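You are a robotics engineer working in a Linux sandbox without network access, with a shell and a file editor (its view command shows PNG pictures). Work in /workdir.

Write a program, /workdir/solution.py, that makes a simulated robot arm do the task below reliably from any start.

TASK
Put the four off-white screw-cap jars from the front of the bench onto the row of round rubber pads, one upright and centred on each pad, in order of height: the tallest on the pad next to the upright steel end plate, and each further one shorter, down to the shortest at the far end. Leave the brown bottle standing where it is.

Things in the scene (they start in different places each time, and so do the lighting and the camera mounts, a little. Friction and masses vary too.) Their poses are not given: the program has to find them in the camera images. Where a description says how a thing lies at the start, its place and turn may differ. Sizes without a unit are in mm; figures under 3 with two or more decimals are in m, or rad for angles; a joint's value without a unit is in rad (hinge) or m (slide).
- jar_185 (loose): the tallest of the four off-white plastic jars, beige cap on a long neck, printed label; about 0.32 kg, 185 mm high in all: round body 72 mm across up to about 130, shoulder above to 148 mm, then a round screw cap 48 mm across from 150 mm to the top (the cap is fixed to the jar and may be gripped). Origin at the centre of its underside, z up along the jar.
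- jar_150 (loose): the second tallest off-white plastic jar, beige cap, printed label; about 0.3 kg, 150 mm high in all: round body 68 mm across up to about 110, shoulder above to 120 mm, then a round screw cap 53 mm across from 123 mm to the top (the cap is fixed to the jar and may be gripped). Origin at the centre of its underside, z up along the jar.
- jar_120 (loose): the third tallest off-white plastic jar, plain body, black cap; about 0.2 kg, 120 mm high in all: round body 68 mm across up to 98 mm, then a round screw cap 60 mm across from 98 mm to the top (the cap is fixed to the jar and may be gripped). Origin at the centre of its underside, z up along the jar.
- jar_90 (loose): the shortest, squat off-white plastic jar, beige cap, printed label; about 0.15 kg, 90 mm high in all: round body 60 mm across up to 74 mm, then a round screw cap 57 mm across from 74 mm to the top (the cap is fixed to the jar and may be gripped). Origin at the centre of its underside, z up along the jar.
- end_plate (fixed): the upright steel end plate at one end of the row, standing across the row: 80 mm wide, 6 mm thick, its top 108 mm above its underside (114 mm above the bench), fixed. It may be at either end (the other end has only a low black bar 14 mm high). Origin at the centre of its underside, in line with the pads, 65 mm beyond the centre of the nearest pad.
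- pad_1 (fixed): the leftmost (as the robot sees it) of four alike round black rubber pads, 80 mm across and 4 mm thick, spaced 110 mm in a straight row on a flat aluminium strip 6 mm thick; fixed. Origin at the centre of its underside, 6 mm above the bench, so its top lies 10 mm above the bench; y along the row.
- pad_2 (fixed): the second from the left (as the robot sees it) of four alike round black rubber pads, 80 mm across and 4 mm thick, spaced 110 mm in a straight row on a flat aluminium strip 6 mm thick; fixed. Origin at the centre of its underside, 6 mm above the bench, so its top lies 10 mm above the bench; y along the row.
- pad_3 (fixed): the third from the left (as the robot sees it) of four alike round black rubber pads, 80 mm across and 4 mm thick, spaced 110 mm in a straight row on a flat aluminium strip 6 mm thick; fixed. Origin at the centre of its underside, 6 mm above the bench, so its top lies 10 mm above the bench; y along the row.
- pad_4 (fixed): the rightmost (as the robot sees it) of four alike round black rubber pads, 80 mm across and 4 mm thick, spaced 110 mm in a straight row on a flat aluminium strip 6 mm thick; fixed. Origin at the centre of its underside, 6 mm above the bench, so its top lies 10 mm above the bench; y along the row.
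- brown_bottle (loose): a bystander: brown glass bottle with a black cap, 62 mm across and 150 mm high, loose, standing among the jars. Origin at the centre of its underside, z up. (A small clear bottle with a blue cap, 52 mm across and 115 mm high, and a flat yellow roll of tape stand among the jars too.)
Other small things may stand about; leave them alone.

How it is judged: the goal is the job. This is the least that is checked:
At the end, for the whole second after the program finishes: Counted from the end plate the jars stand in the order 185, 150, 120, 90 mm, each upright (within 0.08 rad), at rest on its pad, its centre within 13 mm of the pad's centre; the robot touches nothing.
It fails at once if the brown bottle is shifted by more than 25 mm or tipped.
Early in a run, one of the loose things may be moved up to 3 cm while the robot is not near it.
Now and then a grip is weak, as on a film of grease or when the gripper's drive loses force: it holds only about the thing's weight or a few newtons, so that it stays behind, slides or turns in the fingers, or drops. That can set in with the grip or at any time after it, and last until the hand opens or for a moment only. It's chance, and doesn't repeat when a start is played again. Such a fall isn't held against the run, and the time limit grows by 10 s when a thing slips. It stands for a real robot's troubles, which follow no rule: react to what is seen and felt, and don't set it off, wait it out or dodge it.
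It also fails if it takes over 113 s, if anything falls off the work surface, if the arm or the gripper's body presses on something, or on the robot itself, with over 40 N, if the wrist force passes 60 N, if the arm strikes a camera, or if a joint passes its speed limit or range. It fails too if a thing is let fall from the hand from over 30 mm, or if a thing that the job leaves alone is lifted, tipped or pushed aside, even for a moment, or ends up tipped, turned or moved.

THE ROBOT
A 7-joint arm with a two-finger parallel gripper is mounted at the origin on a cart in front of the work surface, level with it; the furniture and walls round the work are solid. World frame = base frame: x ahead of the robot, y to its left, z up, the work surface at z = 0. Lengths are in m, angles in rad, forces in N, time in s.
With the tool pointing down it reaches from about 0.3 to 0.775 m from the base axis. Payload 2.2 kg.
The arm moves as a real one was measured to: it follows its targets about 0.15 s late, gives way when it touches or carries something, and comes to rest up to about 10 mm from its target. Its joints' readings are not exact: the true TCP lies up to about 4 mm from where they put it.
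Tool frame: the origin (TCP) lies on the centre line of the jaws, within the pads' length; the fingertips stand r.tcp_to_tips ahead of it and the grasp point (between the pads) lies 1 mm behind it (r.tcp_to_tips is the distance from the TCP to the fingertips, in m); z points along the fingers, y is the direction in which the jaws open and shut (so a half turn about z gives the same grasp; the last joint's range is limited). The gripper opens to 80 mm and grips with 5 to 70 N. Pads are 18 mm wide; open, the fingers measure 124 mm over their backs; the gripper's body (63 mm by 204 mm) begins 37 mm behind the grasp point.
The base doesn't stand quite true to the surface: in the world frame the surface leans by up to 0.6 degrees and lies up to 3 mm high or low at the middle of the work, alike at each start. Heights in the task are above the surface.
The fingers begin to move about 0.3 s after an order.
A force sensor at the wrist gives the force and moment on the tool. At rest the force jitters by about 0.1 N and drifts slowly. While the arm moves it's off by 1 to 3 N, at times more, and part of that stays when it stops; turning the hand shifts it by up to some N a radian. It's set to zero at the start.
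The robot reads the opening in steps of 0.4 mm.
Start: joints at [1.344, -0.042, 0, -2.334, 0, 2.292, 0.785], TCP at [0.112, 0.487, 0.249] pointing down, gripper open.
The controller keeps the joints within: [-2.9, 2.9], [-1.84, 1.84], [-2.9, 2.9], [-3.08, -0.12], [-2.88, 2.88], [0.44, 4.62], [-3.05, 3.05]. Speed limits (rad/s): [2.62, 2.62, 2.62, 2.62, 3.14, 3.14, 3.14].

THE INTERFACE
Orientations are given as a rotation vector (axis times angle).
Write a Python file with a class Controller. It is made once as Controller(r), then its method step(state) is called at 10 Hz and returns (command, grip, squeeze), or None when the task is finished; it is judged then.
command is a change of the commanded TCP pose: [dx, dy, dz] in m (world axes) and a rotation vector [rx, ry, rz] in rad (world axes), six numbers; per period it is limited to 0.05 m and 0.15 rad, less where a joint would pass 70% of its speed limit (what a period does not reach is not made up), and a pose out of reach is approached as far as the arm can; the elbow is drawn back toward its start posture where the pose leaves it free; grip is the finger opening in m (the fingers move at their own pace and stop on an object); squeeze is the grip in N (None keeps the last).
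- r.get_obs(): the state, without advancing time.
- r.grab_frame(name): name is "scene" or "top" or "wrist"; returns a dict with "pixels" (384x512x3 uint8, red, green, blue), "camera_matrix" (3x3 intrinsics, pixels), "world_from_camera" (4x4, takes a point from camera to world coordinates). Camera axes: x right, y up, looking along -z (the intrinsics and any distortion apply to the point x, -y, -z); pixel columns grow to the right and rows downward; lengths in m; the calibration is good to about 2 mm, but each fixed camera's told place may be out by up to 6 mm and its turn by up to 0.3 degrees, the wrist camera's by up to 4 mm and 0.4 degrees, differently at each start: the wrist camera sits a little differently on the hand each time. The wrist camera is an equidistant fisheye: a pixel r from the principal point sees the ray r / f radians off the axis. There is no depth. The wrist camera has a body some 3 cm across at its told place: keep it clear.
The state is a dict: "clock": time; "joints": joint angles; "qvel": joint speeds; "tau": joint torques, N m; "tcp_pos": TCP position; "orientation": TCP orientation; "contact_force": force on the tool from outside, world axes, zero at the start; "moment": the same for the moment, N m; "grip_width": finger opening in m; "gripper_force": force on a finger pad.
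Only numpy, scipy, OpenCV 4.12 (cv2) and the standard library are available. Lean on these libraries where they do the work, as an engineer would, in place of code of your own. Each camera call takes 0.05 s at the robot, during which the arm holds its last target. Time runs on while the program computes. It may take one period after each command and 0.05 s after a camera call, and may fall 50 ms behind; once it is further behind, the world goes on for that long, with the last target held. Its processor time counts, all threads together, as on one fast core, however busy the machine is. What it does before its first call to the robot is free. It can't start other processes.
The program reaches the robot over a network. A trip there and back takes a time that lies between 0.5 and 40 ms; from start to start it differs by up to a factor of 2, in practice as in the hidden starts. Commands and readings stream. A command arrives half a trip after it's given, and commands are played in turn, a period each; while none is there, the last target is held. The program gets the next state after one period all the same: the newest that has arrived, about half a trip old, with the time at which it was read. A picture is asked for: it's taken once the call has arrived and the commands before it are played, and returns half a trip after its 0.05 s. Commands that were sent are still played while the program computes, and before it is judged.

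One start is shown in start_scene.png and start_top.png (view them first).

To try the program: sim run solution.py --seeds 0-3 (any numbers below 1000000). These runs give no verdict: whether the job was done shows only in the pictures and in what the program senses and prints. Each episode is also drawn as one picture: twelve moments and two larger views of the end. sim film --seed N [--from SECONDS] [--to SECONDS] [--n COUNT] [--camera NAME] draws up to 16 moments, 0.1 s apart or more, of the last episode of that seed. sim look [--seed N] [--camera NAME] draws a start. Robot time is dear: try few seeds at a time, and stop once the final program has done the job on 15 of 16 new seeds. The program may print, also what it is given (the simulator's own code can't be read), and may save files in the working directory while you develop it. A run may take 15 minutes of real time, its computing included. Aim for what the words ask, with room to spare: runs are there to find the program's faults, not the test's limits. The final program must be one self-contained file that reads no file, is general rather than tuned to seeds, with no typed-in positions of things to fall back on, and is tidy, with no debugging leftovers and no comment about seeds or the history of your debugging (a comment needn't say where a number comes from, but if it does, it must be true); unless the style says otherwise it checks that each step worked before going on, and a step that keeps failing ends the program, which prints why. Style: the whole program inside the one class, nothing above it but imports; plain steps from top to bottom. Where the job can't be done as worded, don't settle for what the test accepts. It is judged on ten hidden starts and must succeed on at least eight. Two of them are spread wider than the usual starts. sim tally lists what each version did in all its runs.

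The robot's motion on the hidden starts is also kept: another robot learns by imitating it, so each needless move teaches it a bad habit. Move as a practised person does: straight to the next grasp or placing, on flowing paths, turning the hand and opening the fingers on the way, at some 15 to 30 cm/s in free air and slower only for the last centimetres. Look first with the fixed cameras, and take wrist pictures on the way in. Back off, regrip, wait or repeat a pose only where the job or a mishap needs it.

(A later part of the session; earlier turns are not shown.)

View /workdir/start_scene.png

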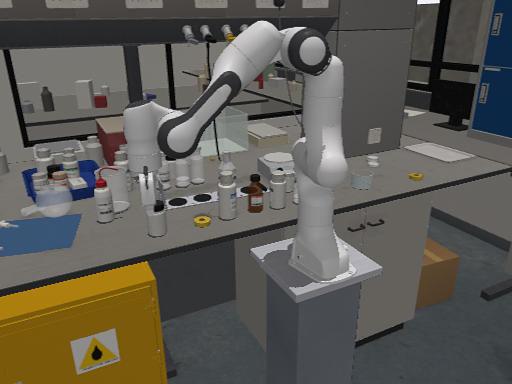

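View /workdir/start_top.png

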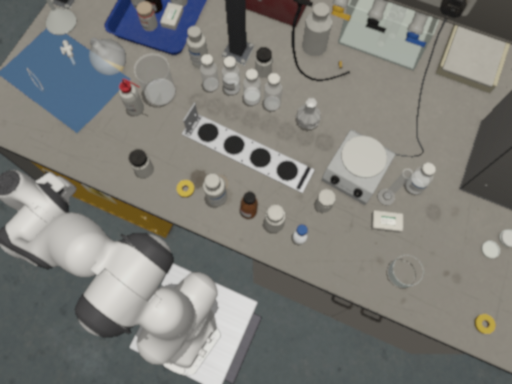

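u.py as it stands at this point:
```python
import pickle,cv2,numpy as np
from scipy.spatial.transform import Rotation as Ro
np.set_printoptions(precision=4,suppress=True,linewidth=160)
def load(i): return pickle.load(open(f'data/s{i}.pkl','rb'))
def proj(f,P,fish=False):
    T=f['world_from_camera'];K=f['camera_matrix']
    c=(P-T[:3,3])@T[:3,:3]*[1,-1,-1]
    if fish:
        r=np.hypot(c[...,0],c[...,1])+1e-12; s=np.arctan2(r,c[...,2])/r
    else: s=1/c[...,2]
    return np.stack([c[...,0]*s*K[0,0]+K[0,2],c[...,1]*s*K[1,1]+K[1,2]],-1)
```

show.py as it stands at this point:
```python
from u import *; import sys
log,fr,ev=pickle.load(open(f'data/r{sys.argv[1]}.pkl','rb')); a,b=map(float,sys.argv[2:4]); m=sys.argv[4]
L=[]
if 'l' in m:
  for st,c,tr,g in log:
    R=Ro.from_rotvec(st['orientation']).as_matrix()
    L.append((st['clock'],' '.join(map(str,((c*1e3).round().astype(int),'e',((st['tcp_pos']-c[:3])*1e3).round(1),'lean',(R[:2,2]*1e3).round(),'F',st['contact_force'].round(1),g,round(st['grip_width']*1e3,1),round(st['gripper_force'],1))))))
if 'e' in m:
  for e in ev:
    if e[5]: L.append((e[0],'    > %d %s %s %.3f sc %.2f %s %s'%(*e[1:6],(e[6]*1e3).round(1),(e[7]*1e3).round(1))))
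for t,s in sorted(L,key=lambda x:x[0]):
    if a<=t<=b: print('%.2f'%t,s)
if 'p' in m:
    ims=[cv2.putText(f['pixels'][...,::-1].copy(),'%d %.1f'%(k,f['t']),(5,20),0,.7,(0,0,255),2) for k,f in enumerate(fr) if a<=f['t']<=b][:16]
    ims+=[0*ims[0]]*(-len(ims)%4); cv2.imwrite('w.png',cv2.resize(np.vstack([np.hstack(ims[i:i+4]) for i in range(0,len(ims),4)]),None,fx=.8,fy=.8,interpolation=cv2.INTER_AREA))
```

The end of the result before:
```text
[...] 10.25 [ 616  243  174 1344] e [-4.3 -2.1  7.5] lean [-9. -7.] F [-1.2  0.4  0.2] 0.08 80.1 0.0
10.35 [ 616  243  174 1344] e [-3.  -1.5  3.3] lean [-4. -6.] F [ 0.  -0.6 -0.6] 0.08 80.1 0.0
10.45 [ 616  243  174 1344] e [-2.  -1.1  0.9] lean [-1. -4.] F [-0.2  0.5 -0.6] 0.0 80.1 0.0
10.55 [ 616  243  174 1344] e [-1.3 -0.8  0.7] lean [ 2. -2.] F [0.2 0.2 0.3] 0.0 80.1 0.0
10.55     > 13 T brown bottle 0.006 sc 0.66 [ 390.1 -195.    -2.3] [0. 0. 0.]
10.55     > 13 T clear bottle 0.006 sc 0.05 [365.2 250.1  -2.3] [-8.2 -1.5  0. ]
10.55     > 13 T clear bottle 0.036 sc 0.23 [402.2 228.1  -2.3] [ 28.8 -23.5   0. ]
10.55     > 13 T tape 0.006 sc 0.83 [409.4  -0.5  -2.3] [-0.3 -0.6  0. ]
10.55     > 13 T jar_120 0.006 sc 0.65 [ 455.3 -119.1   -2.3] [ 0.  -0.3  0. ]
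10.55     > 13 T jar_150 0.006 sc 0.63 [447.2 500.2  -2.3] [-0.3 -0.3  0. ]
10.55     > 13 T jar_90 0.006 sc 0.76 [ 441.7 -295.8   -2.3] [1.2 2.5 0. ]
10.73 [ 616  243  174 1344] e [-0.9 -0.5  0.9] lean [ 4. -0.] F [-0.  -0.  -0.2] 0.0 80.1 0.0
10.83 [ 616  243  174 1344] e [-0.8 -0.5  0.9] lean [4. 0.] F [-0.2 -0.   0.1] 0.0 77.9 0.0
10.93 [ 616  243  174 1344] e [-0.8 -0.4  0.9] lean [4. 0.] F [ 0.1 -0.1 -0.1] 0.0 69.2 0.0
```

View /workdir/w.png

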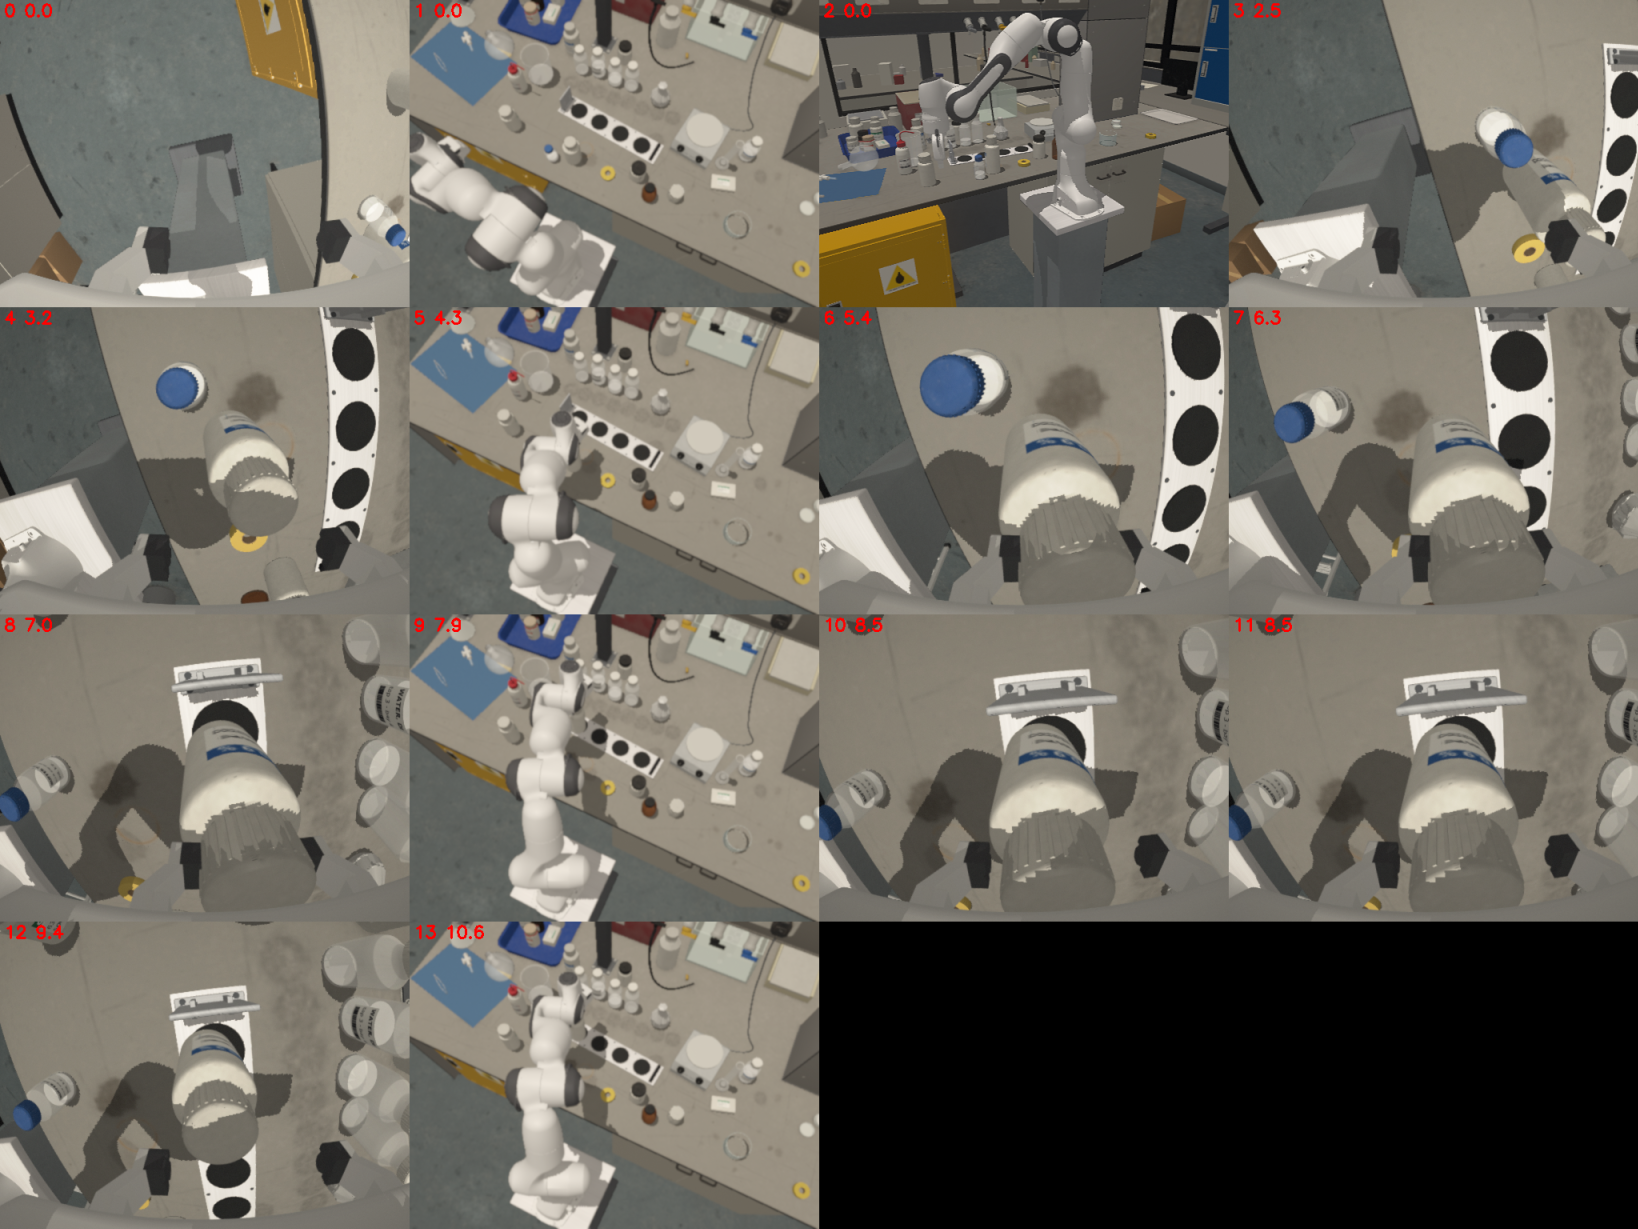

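```bash
cd /workdir; cat > idn.py <<'E'
from u import *
DH=((0,.333,0),(0,0,-1),(0,.316,1),(.0825,0,1),(-.0825,.384,-1),(0,0,1),(.088,0,1))
def fk(q):
    T=np.eye(4);ax=[];o=[]
    for (a,d,s),t in zip(DH,q):
        c=1-abs(s);ct,st=np.cos(t),np.sin(t)
        T=T@np.array([[ct,-st,0,a],[st*c,ct*c,-s,-s*d],[st*s,ct*s,c,c*d],[0,0,0,1]]);ax.append(T[:3,2]);o.append(T[:3,3])
    p=T[:3,3]+T[:3,2]*.2114;ax=np.array(ax)
    return p,T[:3,:3]@Ro.from_euler('z',-np.pi/4).as_matrix(),np.c_[np.cross(ax,p-np.array(o)),ax].T
def series(name):
    log=pickle.load(open(f'data/{name}.pkl','rb'))[0]
    q0=np.array([1.344,-.042,0,-2.334,0,2.292,.785]);p,R,_=fk(q0);R=Ro.from_matrix(R)
    last=np.r_[log[0][0]['tcp_pos'],1.344];lt=np.zeros(5);out=[]
    for l in log:
        st,c=l[:2];tr=l[2][:5] if len(l)>2 else lt
        d=np.r_[c[:3]-last[:3],0,0,c[3]-last[3]];d[:5]+=tr-lt;last,lt=c,tr;p=p+d[:3];R=Ro.from_rotvec(d[3:])*R
        q=st['joints'].copy();W=np.array([1,1,1,1,5,5,5.])
        for _ in range(5):
            pp,RR,J=fk(q);q+=W*(np.linalg.pinv(J*W)@np.r_[p-pp,(R*Ro.from_matrix(RR).inv()).as_rotvec()])
        out.append(np.r_[st['clock'],st['joints'],st['qvel'],q])
    return np.array(out)
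if __name__=='__main__':
    o=load(0)['obs'];print(fk(o['joints'])[0]-o['tcp_pos'])
    im=np.full((1400,1800,3),255,'u1')
    for k,n in enumerate(('fly','r0')):
        S=series(n)[1:200];t=S[:,0];tc=np.r_[t[1:],t[-1]+.1]
        for j in range(7):
            e=np.interp(t-.15,tc,S[:,15+j])-S[:,1+j]
            for y,c in((0*e,(0,0,0)),(0*e+60,(200,)*3),(0*e-60,(200,)*3),(e*3000,(0,0,255)),(np.tanh(S[:,8+j]*4)*90,(255,0,0))):
                cv2.polylines(im,[np.c_[t*40+k*900,100+200*j-y].astype('i4')],False,c)
    cv2.imwrite('r.png',im)
E
python3 idn.py
```

View /workdir/r.png

```text
[-0.     -0.     -0.0002]
```

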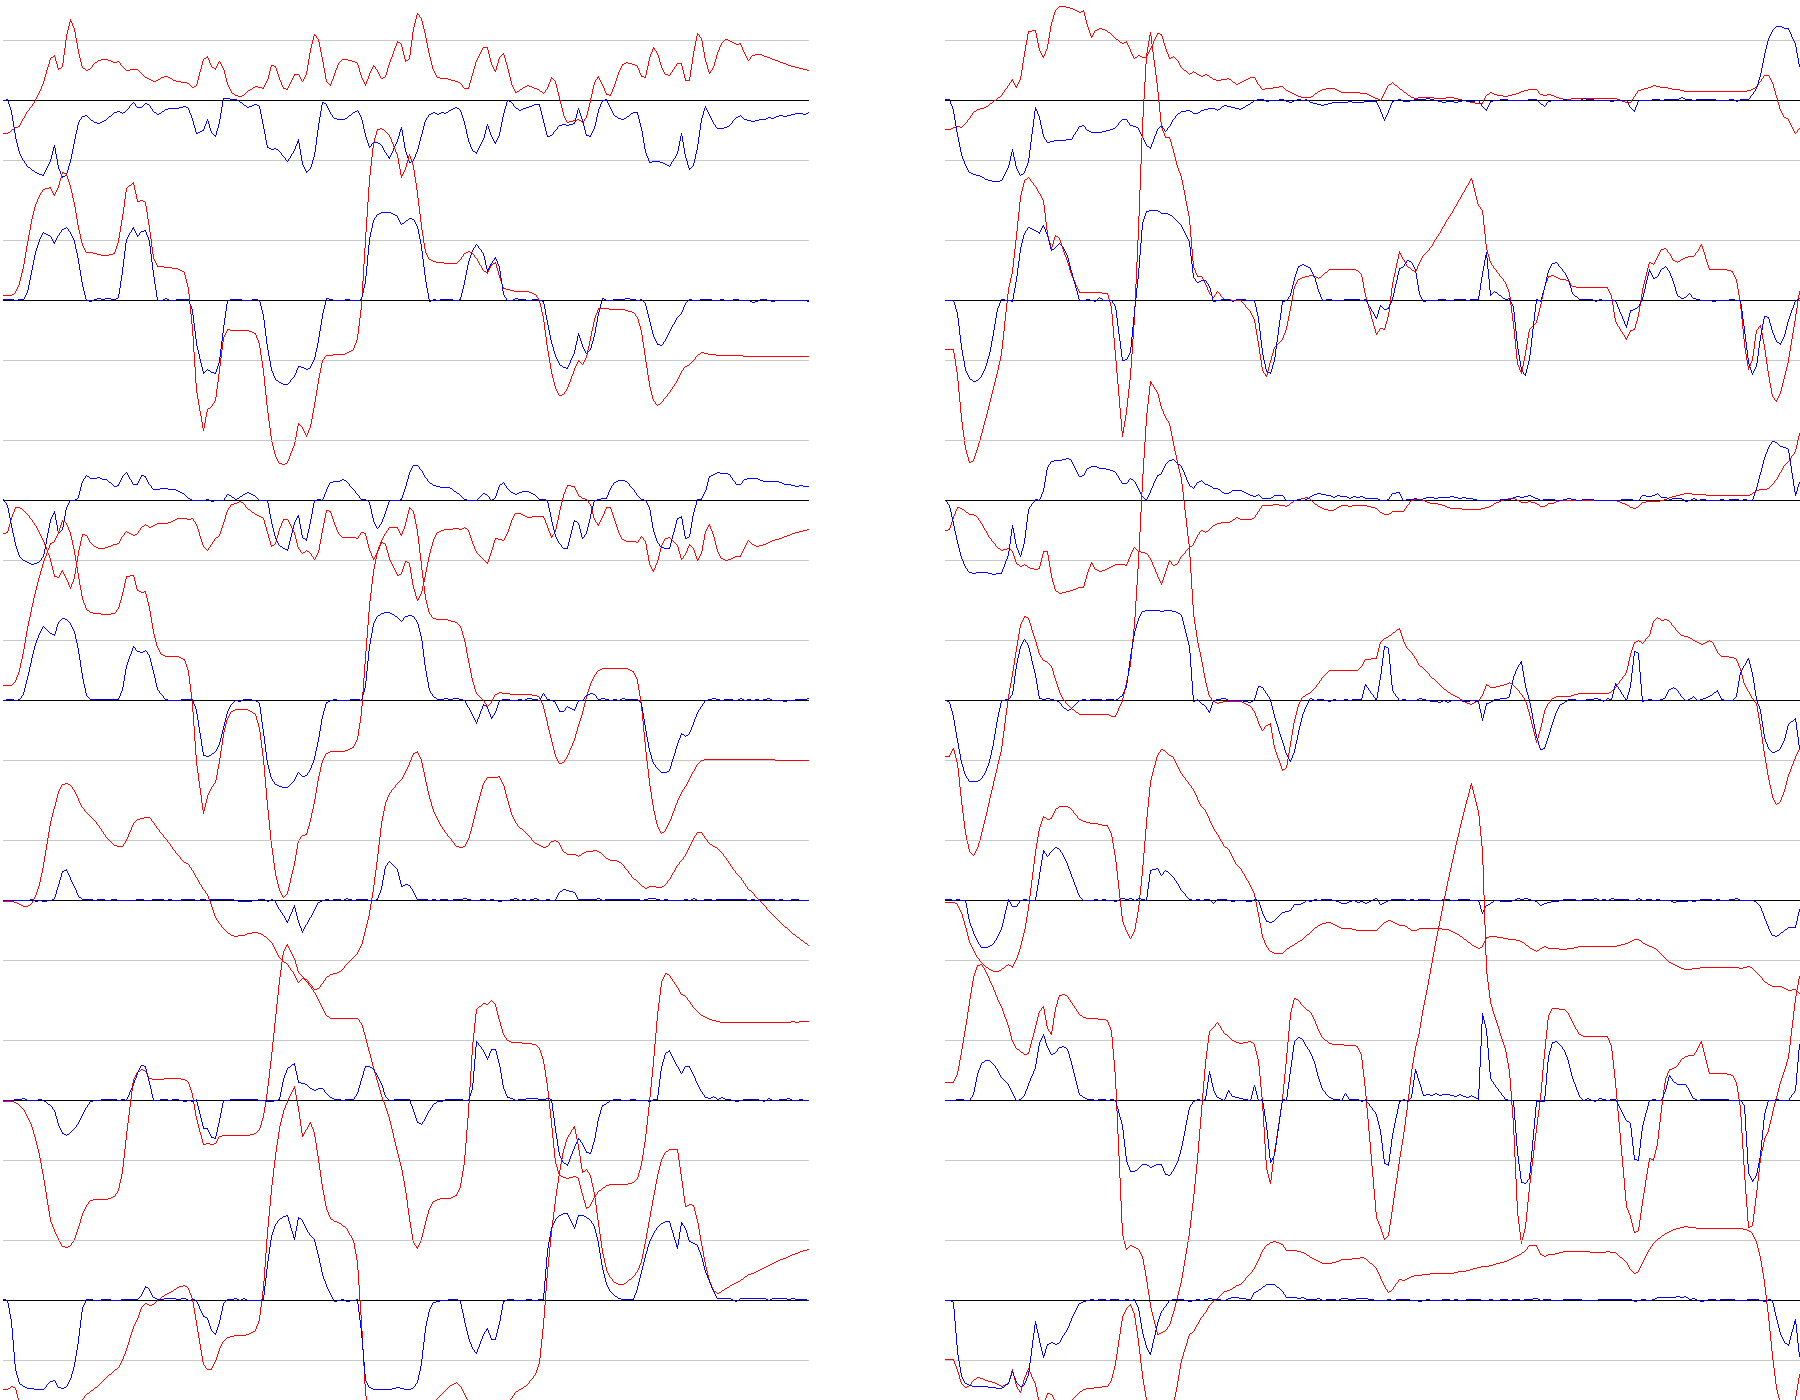

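```bash
cd /workdir; python3 show.py 0 11.2 15 le | grep -v ' T '; echo; python3 show.py 1 4 13 le | grep -v ' T '
```

```text
11.23 [ 616  243  174 1344] e [-0.8 -0.2  0.9] lean [4. 1.] F [-0.   0.4  0.9] 0.0 48.0 39.8
11.33 [ 616  243  177 1344] e [-0.8 -0.2 -1.9] lean [4. 1.] F [-0.3  0.1  1.1] 0.0 48.0 39.8
11.43 [ 616  243  185 1344] e [ -0.8  -0.3 -10. ] lean [4. 1.] F [-0.2  0.5  1.3] 0.0 48.0 39.8
11.53 [ 616  243  198 1344] e [ -0.9  -0.  -22.9] lean [4. 1.] F [-0.6 -0.  -0.1] 0.0 48.0 39.8
11.63 [ 620  240  207 1344] e [ -4.5   3.4 -30.8] lean [6. 1.] F [-0.7 -0.4 -2. ] 0.0 47.6 39.8
11.63     > 14 w jar_185 0.006 sc 0.71 [616.7 247.3  15.9] [-1.3  3.1  3. ]
11.63     > 14 w jar_185 0.006 sc 0.62 [617.2 245.2  13.9] [-0.9  1.1  9. ]
11.63     > 14 w jar_185 0.006 sc 0.38 [615.8 246.8   3.3] [-2.4  2.6  6.4]
11.63     > 15 w jar_185 0.006 sc 0.72 [620.4 248.4  20.8] [-1.5 -0.7  0. ]
11.63     > 15 w jar_185 0.006 sc 0.70 [620.8 248.5  21. ] [-1.3 -0.6  8.3]
11.63     > 15 w jar_185 0.006 sc 0.41 [620.6 248.4  12.1] [-1.5 -0.7  7.3]
11.90 [ 623  240  212 1344] e [  0.7   6.5 -20.9] lean [31. 11.] F [ 0.5 -0.3 -1.6] 0.0 47.6 39.8
12.00 [ 626  241  212 1344] e [ -1.8   4.4 -17.8] lean [31. 11.] F [-0.4  0.  -3.4] 0.0 47.6 39.8
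12.10 [ 628  243  205 1344] e [-0.6 -0.1 -5.5] lean [30. 10.] F [-0.1  0.1 -3.6] 0.0 47.6 39.8
12.20 [ 628  244  197 1344] e [ 1.9 -3.2 10.4] lean [26.  8.] F [ 0.5 -0.9 -0.7] 0.0 47.6 39.8
12.30 [ 628  243  186 1344] e [ 2.6 -2.6 24. ] lean [20.  7.] F [ 0.3  0.1 -1.4] 0.0 47.6 39.8
12.30     > 16 w jar_185 0.006 sc 0.68 [630.2 245.6  52.4] [0.2 1.3 3. ]
12.30     > 16 w jar_185 0.006 sc 0.63 [630.3 243.8  48.8] [ 0.1 -0.7  7.5]
12.30     > 16 w jar_185 0.006 sc 0.48 [629.8 241.7  42.3] [-0.5 -2.8  8.9]
12.48 [ 628  243  180 1344] e [-1.1 -0.4 22.9] lean [4. 3.] F [-0.6  1.3 -2.1] 0.0 47.6 39.8
12.58 [ 628  243  175 1344] e [-2.3 -0.5 22.1] lean [-4. -0.] F [-0.   0.7 -2.1] 0.0 47.6 39.8
12.68 [ 628  243  171 1344] e [-3.6 -1.5 19.1] lean [-14.  -5.] F [-0.4 -0.5 -2.5] 0.0 47.6 39.8
12.78 [ 628  243  169 1344] e [-5.1 -2.3 13.8] lean [-25.  -9.] F [-1.1  0.3 -2.3] 0.0 47.6 39.8
12.88 [ 628  243  169 1344] e [-5.5 -2.5  7.6] lean [-29. -11.] F [-0.6  0.3 -2.3] 0.0 47.6 39.8
12.98 [ 628  243  169 1344] e [-4.2 -2.3  6.8] lean [-25. -10.] F [-1.7 -1.4  6.4] 0.0 48.0 39.9
13.08 [ 628  243  169 1344] e [-4.1 -1.9  6.9] lean [-24.  -9.] F [-1.8 -0.6  3.9] 0.0 48.0 40.0
13.18 [ 628  243  169 1344] e [-4.  -1.4  7. ] lean [-23.  -9.] F [-2.7 -0.4  3.4] 0.0 48.0 40.0
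13.28 [ 628  243  169 1344] e [-3.9 -0.9  7. ] lean [-22.  -8.] F [-3.6 -1.   4.3] 0.0 48.0 40.1
13.38 [ 628  243  169 1344] e [-3.8 -0.6  7. ] lean [-20.  -7.] F [-4.3 -1.   6.1] 0.0 48.0 40.2
13.48 [ 628  243  169 1344] e [-3.7 -0.4  7. ] lean [-20.  -7.] F [-5.6 -0.9  8.3] 0.0 48.0 40.3
13.58 [ 628  243  169 1344] e [-3.5 -0.2  7. ] lean [-19.  -6.] F [-6.2 -1.2 10.4] 0.0 48.0 40.4
13.68 [ 628  243  169 1344] e [-3.4  0.   6.9] lean [-18.  -5.] F [-6.8 -1.3 12.2] 0.0 48.0 40.5
13.78 [ 628  243  169 1344] e [-3.3  0.2  6.9] lean [-17.  -4.] F [-7.8 -1.5 14.2] 0.0 48.0 40.6
13.88 [ 628  243  169 1344] e [-3.2  0.3  6.8] lean [-16.  -4.] F [-8.7 -1.9 15.6] 0.0 48.0 40.7
13.98 [ 628  243  169 1344] e [-3.1  0.5  6.8] lean [-15.  -3.] F [-9.5 -1.8 18. ] 0.0 48.0 40.8
14.08 [ 628  243  169 1344] e [-3.   0.6  6.8] lean [-15.  -2.] F [-10.3  -1.8  19.5] 0.0 48.0 40.9
14.18 [ 628  243  175 1344] e [-2.9  0.7  0. ] lean [-14.  -2.] F [-10.8  -1.8  21.1] 0.08 48.0 41.0
14.28 [ 628  243  175 1344] e [-2.8  0.8 -0.1] lean [-13.  -1.] F [-11.7  -1.9  22.6] 0.08 48.0 41.2
14.47 [ 628  243  175 1344] e [-2.8  1.   0.2] lean [-13.  -1.] F [-10.7  -1.7  17.9] 0.08 48.0 41.1
14.57 [ 628  243  175 1344] e [-0.8  1.3 -0.4] lean [-3.  2.] F [-0.2 -0.2  2.1] 0.08 50.3 0.0
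14.67 [ 628  243  175 1344] e [ 4.6  0.6 -7. ] lean [20.  7.] F [-0.4 -0.2  0.4] 0.08 58.6 0.2
14.77 [ 628  243  175 1344] e [ 6.7  0.5 -8.8] lean [26.  9.] F [-0.1 -0.3  1.4] 0.08 68.4 0.3
14.87 [ 628  244  179 1344] e [  7.2  -0.1 -13.7] lean [29. 10.] F [-0.3  0.1  0.2] 0.08 77.5 0.3
14.87     > 18 w jar_185 0.020 sc 0.69 [618.6 242.8  13.9] [-1.8 -4.8 -3.5]
14.87     > 19 w jar_185 0.042 sc 0.67 [618.6 243.5  14.7] [0.  0.7 0.8]

4.07 [ 415 -184  244 2370] e [-44.4  73.2  10.2] lean [22. 13.] F [0.5 2.3 0.8] 0.08 80.1 0.0
4.17 [ 427 -209  244 2409] e [-46.9  73.6  11.2] lean [21. 10.] F [-0.1  1.3  0.3] 0.08 80.1 0.0
4.27 [ 438 -234  244 2447] e [-47.1  75.1  10.4] lean [20. 10.] F [2.1 0.7 0.5] 0.08 80.1 0.0
4.37 [ 450 -259  244 2486] e [-46.4  76.6   8.2] lean [17. 10.] F [2.  0.7 3.1] 0.08 80.1 0.0
4.47 [ 461 -285  243 2524] e [-44.8  78.3   6.1] lean [14. 11.] F [ 0.9  1.8 -0.3] 0.08 80.1 0.0
4.57 [ 472 -310  243 2563] e [-42.1  80.4   5. ] lean [12.  9.] F [1.7 1.3 0.6] 0.08 80.1 0.0
4.67 [ 482 -331  243 2595] e [-36.4  77.5   5.8] lean [16. -0.] F [ 2.   0.4 -1. ] 0.08 80.1 0.0
4.77 [ 489 -346  242 2619] e [-28.6  66.5   7.3] lean [ 23. -21.] F [1.4 0.7 0.4] 0.08 80.1 0.0
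4.87 [ 493 -356  239 2634] e [-19.8  51.1   9.4] lean [ 23. -41.] F [1.3 2.  0.5] 0.08 80.1 0.0
4.97 [ 496 -361  231 2641] e [-11.9  35.6  12.4] lean [ 10. -51.] F [ 0.3 -0.3  0.8] 0.08 80.1 0.0
5.07 [ 496 -363  217 2644] e [-5.6 22.1 19.7] lean [ -5. -52.] F [0.1 0.8 0.3] 0.08 80.1 0.0
5.17 [ 499 -368  198 2644] e [-4.1 17.5 31.3] lean [-19. -45.] F [0.7 0.8 0.3] 0.08 80.1 0.0
5.17     > 3 w brown bottle 0.006 sc 0.41 [ 434.5 -256.9   -0.3] [ 8.2 -7.3 -0.3]
5.17     > 3 w jar_150 0.006 sc 0.50 [ 477.8 -159.4    7.1] [  4.3 -13.5   7.1]
5.17     > 3 w jar_90 0.042 sc 0.76 [ 503.3 -376.3    0.9] [  7.  -13.6   0.9]
5.35 [ 502 -373  175 2644] e [-4.8 15.3 35.1] lean [-33. -23.] F [ 0.2  0.5 -1. ] 0.08 80.1 0.0
5.45 [ 503 -376  156 2644] e [-5.8 16.9 46.9] lean [-36. -13.] F [1.1 2.1 0.3] 0.08 80.1 0.0
5.55 [ 503 -376  139 2644] e [-5.6 15.2 51.2] lean [-39.   6.] F [1.7 1.9 2. ] 0.08 80.1 0.0
5.65 [ 503 -376  125 2644] e [-5.2 10.5 45.8] lean [-40.  16.] F [ 1.8  2.  -0.8] 0.08 80.1 0.0
5.75 [ 503 -375  113 2644] e [-4.5  4.4 34.6] lean [-40.  19.] F [ 0.7  4.  -1.3] 0.08 80.1 0.0
5.75     > 4 w brown bottle 0.006 sc 0.31 [ 433.5 -262.1    7.9] [  7.2 -12.5   7.9]
5.75     > 4 w brown bottle 0.036 sc 0.54 [ 438.6 -256.4   -7.2] [12.3 -6.8 -7.2]
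5.75     > 4 w jar_90 0.042 sc 0.75 [ 503.5 -375.4    1.7] [0.1 0.9 0.8]
5.94 [ 503 -375  103 2644] e [-1.6 -0.3 13.3] lean [-33.  16.] F [ 0.1  2.  -2.3] 0.08 80.1 0.0
6.04 [ 503 -375   94 2644] e [ 0.5 -1.3 17.9] lean [-27.  15.] F [0.8 1.1 0.6] 0.08 80.1 0.0
6.14 [ 503 -375   87 2644] e [ 2.7 -0.9 21.3] lean [-18.  15.] F [0.9 2.5 1. ] 0.08 80.1 0.0
6.24 [ 503 -375   80 2644] e [ 3.8 -0.7 19.7] lean [-10.  15.] F [0.5 2.7 1.1] 0.08 80.1 0.0
6.34 [ 503 -375   75 2644] e [ 3.8 -0.9 14.8] lean [-6. 14.] F [-0.4  2.  -0.9] 0.08 80.1 0.0
6.44 [ 503 -375   70 2644] e [ 3.6 -1.1 10.2] lean [-0. 13.] F [ 1.1  2.2 -0.6] 0.08 80.1 0.0
6.54 [ 503 -375   68 2644] e [ 3.6 -1.1  5.9] lean [ 6. 13.] F [ 0.3  2.3 -0.2] 0.08 80.1 0.0
6.64 [ 503 -375   68 2644] e [ 3.7 -0.7  1.3] lean [12. 14.] F [ 0.3  1.5 -0. ] 0.08 80.1 0.0
6.74 [ 503 -375   68 2644] e [ 3.4 -0.5 -1.8] lean [15. 13.] F [0.5 1.3 0.2] 0.08 80.1 0.0
6.84 [ 503 -375   68 2644] e [ 3.  -0.7 -3.4] lean [15. 12.] F [ 0.2  2.3 -0.7] 0.08 80.1 0.0
6.94 [ 503 -375   68 2644] e [ 2.8 -1.4 -4. ] lean [14.  9.] F [0.4 2.2 0. ] 0.08 80.1 0.0
7.04 [ 503 -375   68 2644] e [ 2.4 -1.9 -4.5] lean [12.  6.] F [ 0.7  2.  -0. ] 0.08 80.1 0.0
7.14 [ 503 -375   68 2644] e [ 2.2 -2.2 -5. ] lean [8. 2.] F [0.5 2.1 0.2] 0.08 80.1 0.0
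7.24 [ 503 -375   68 2644] e [ 2.1 -2.2 -5.5] lean [ 5. -1.] F [ 0.6  1.7 -0.4] 0.08 80.1 0.0
7.34 [ 503 -375   68 2644] e [ 2.1 -2.1 -5.4] lean [ 2. -3.] F [ 0.2  2.1 -0.1] 0.0 80.1 0.0
7.44 [ 503 -375   68 2644] e [ 2.4 -2.3 -4.4] lean [ 1. -5.] F [0.3 2.  0.4] 0.0 80.1 0.0
7.62 [ 503 -375   68 2644] e [ 2.7 -2.6 -2.2] lean [ 2. -6.] F [ 0.4  2.1 -0.1] 0.0 80.1 0.0
7.72 [ 503 -375   68 2644] e [ 2.5 -2.5 -1.7] lean [ 2. -5.] F [ 0.7  1.8 -0. ] 0.0 77.9 0.0
7.83 [ 503 -375   68 2644] e [ 2.3 -2.3 -1.9] lean [ 1. -5.] F [0.5 2.4 0.5] 0.0 69.2 0.0
7.92 [ 503 -375   68 2644] e [ 2.2 -2.  -2.2] lean [ 0. -4.] F [0.5 1.7 0.1] 0.0 59.3 0.0
8.03 [ 503 -375   68 2644] e [ 2.2 -2.  -2.2] lean [-0. -4.] F [ 0.7  2.  -0.2] 0.0 57.1 39.9
8.12 [ 503 -375   71 2644] e [ 2.1 -2.  -5.2] lean [-1. -3.] F [ 1.2  1.7 -0.1] 0.0 57.1 39.9
8.22 [ 503 -375   80 2644] e [  2.   -2.  -14.1] lean [-1. -3.] F [0.6 1.5 0.1] 0.0 57.1 39.9
8.32 [ 503 -375   94 2644] e [  1.9  -2.1 -28.8] lean [-1. -3.] F [ 0.5  2.  -1.8] 0.0 57.1 39.8
8.43 [ 504 -374  115 2643] e [  2.   -3.5 -47.3] lean [ 0. -5.] F [ 0.6  1.9 -2.5] 0.0 57.1 39.8
8.43     > 6 w jar_90 0.006 sc 0.77 [ 504.1 -377.     4.7] [-0.4 -0.7 -1.3]
8.43     > 6 w jar_90 0.006 sc 0.74 [ 503.9 -377.2    5.1] [-0.6 -0.9  7.1]
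8.43     > 6 w jar_90 0.006 sc 0.52 [ 506.8 -379.1   -1.5] [ 2.4 -2.7  8.5]
8.61 [ 505 -371  141 2639] e [  4.8  -9.8 -54.6] lean [ 20. -19.] F [ 1.   2.6 -1.7] 0.0 57.1 39.8
8.71 [ 506 -366  166 2635] e [  3.5 -13.5 -68.1] lean [ 25. -21.] F [ 0.3  1.5 -3.3] 0.0 57.1 39.8
8.81 [ 508 -361  184 2629] e [  3.  -18.  -69.5] lean [ 26. -20.] F [ 1.4  1.  -3.6] 0.0 57.1 39.8
8.91 [ 511 -350  199 2618] e [  2.2 -25.6 -58.5] lean [ 27. -16.] F [-1.2  1.1 -4.3] 0.0 57.1 39.8
9.01 [ 514 -333  215 2601] e [ -0.8 -36.8 -45.9] lean [26. -8.] F [-0.4  1.3 -2.4] 0.0 57.1 39.8
9.11 [ 517 -317  227 2586] e [ -4.5 -44.  -35.5] lean [22.  2.] F [ 0.2  0.5 -0.2] 0.0 57.1 39.8
9.21 [ 519 -301  232 2570] e [ -6.5 -46.3 -26.4] lean [15. 11.] F [0.4 0.8 0.1] 0.0 57.1 39.8
9.31 [ 521 -279  233 2550] e [ -5.9 -49.5 -16.3] lean [ 7. 16.] F [ 1.1  1.8 -1.9] 0.0 57.1 39.8
9.41 [ 524 -255  232 2527] e [ -5.2 -54.6  -5.9] lean [ 1. 17.] F [ 0.5  2.9 -2.1] 0.0 57.1 39.8
9.51 [ 527 -234  226 2507] e [ -5.9 -56.6   4.7] lean [-4. 17.] F [ 0.   1.2 -1.5] 0.0 57.1 39.8
9.61 [ 531 -211  215 2484] e [ -8.7 -58.6  16.1] lean [-12.  19.] F [-0.5  1.6 -1.4] 0.0 57.1 39.8
9.71 [ 536 -187  202 2460] e [-13.5 -57.9  26. ] lean [-25.  22.] F [ 1.2  2.2 -0.1] 0.0 57.1 39.8
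9.81 [ 544 -164  189 2436] e [-20.7 -56.8  33.5] lean [-38.  24.] F [2.  0.5 1.1] 0.0 57.1 39.8
9.91 [ 554 -144  173 2415] e [-28.  -53.1  38.5] lean [-40.  21.] F [ 0.7  1.3 -2. ] 0.0 57.1 39.8
10.01 [ 567 -133  158 2397] e [-37.5 -39.8  43.2] lean [-34.  14.] F [ 1.   1.7 -1.2] 0.0 57.1 39.8
10.01     > 7 w jar_90 0.006 sc 0.67 [ 527.  -162.4  137.4] [ 0.3 -0.7  5.1]
10.01     > 7 w jar_90 0.006 sc 0.50 [ 529.7 -165.1  129.5] [ 3.3 -3.4  5.1]
10.01     > 7 w jar_90 0.006 sc 0.53 [ 527.1 -162.5  121.4] [ 1. -1.  5.]
10.01     > 7 w row 0.000 sc 1.00 [  6.5 -11.1   0.8] [  6.5 -11.1   0.8]
10.19 [ 580 -125  145 2382] e [-39.5  -9.4  34.3] lean [-21.   2.] F [ 1.2  5.7 -1.3] 0.0 57.1 39.8
10.29 [ 589 -116  134 2370] e [-44.2 -13.3  35.4] lean [-14.  -3.] F [ 1.7  0.7 -1. ] 0.0 57.1 39.8
10.39 [ 598 -108  125 2361] e [-44.  -18.6  34.9] lean [-4. -7.] F [ 0.1  0.9 -1.2] 0.0 57.1 39.8
10.49 [ 605 -102  117 2353] e [-38.3 -19.4  31.6] lean [ 2. -8.] F [ 1.8  0.  -2.2] 0.0 57.1 39.8
10.59 [ 610  -99  109 2348] e [-30.4 -15.6  27.8] lean [ 3. -7.] F [ 2.   1.7 -2.5] 0.0 57.1 39.8
10.69 [ 612  -97  100 2345] e [-21.7 -11.1  25.6] lean [ 3. -6.] F [ 0.7  0.7 -2. ] 0.0 57.1 39.8
10.79 [ 613  -98   98 2345] e [-14.2  -6.3  19.9] lean [ 1. -6.] F [ 0.4  3.  -1.9] 0.0 57.1 39.8
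10.79     > 8 w jar_90 0.006 sc 0.78 [ 599.9 -101.1   50.3] [-0.6  0.8 -4.1]
10.79     > 8 w jar_90 0.006 sc 0.74 [ 599.8 -101.2   50.1] [-0.6  0.7  3.6]
10.79     > 8 w jar_90 0.006 sc 0.64 [ 601.7 -101.5   47. ] [1.3 0.5 8.6]
10.79     > 8 w row 0.000 sc 1.00 [  6.5 -11.9   1.6] [-0.  -0.8  0.8]
10.98 [ 614  -97   91 2344] e [-5.  -4.6 12.6] lean [-3. -5.] F [ 1.1  1.3 -1.8] 0.0 57.1 39.8
11.08 [ 614  -97   86 2344] e [-2.9 -5.  15. ] lean [-3. -5.] F [-0.2  1.6 -1.2] 0.0 57.1 39.8
11.18 [ 614  -97   81 2344] e [-1.1 -5.3 18.4] lean [-3. -5.] F [ 0.7  1.4 -0.9] 0.0 57.1 39.8
11.28 [ 614  -97   79 2344] e [-0.9 -5.2 16.5] lean [-4. -5.] F [ 0.8  1.9 -1. ] 0.0 57.1 39.8
11.38 [ 614  -97   79 2344] e [-1.  -4.3 10. ] lean [-5. -4.] F [ 0.7  1.2 -1.3] 0.0 57.1 39.8
11.48 [ 614  -97   79 2344] e [-0.6 -3.2  3.9] lean [-5. -4.] F [ 0.6  1.5 -2.5] 0.0 57.1 39.8
11.58 [ 614  -97   77 2344] e [ 0.2 -2.3  2.1] lean [-4. -4.] F [ 0.5  1.6 -2.1] 0.0 57.1 39.8
11.68 [ 614  -97   76 2344] e [ 1.1 -1.7  3.3] lean [-3. -5.] F [ 0.4  1.  -2.1] 0.0 57.1 39.8
11.78 [ 614  -97   74 2344] e [ 1.6 -1.4  5.2] lean [-1. -5.] F [ 0.9  1.4 -1.9] 0.0 57.1 39.8
11.88 [ 614  -97   73 2344] e [ 1.5 -1.4  6.3] lean [-2. -5.] F [ 0.4  1.6 -1.4] 0.0 57.1 39.8
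11.98 [ 614  -97   71 2344] e [ 1.3 -1.3  6.5] lean [-2. -5.] F [ 1.1  0.8 -1.7] 0.0 57.1 39.8
12.08 [ 614  -97   76 2344] e [ 1.3 -1.3  0. ] lean [-2. -5.] F [-1.2  0.3  2. ] 0.08 57.1 39.9
12.18 [ 614  -97   76 2344] e [ 1.5 -1.4  0. ] lean [-1. -5.] F [-0.5  0.1  1.5] 0.08 57.1 39.9
12.37 [ 614  -97   76 2344] e [ 2.  -1.4  0.4] lean [-0. -5.] F [ 0.6  1.3 -1.7] 0.08 57.1 39.8
12.47 [ 614  -97   76 2344] e [ 2.2 -1.4  0.6] lean [ 0. -5.] F [0.3 1.6 0.2] 0.08 59.0 0.0
12.57 [ 614  -97   76 2344] e [ 3.1 -1.6  1.3] lean [ 2. -5.] F [0.9 1.4 0.4] 0.08 67.7 0.0
12.67 [ 614  -97   79 2344] e [ 3.5 -1.6 -1.3] lean [ 3. -5.] F [0.6 1.5 0.2] 0.08 77.1 0.0
12.67     > 10 w jar_90 0.020 sc 0.75 [613.8 -96.8  12. ] [ 0.9 -0.3  0. ]
12.85 [ 614  -97   88 2344] e [ 3.5 -1.6 -9.9] lean [ 3. -5.] F [0.8 1.8 0.4] 0.08 79.8 0.0
12.95 [ 614  -97  102 2344] e [  3.6  -1.6 -24.1] lean [ 3. -5.] F [0.5 1.8 0.6] 0.08 80.1 0.0
```

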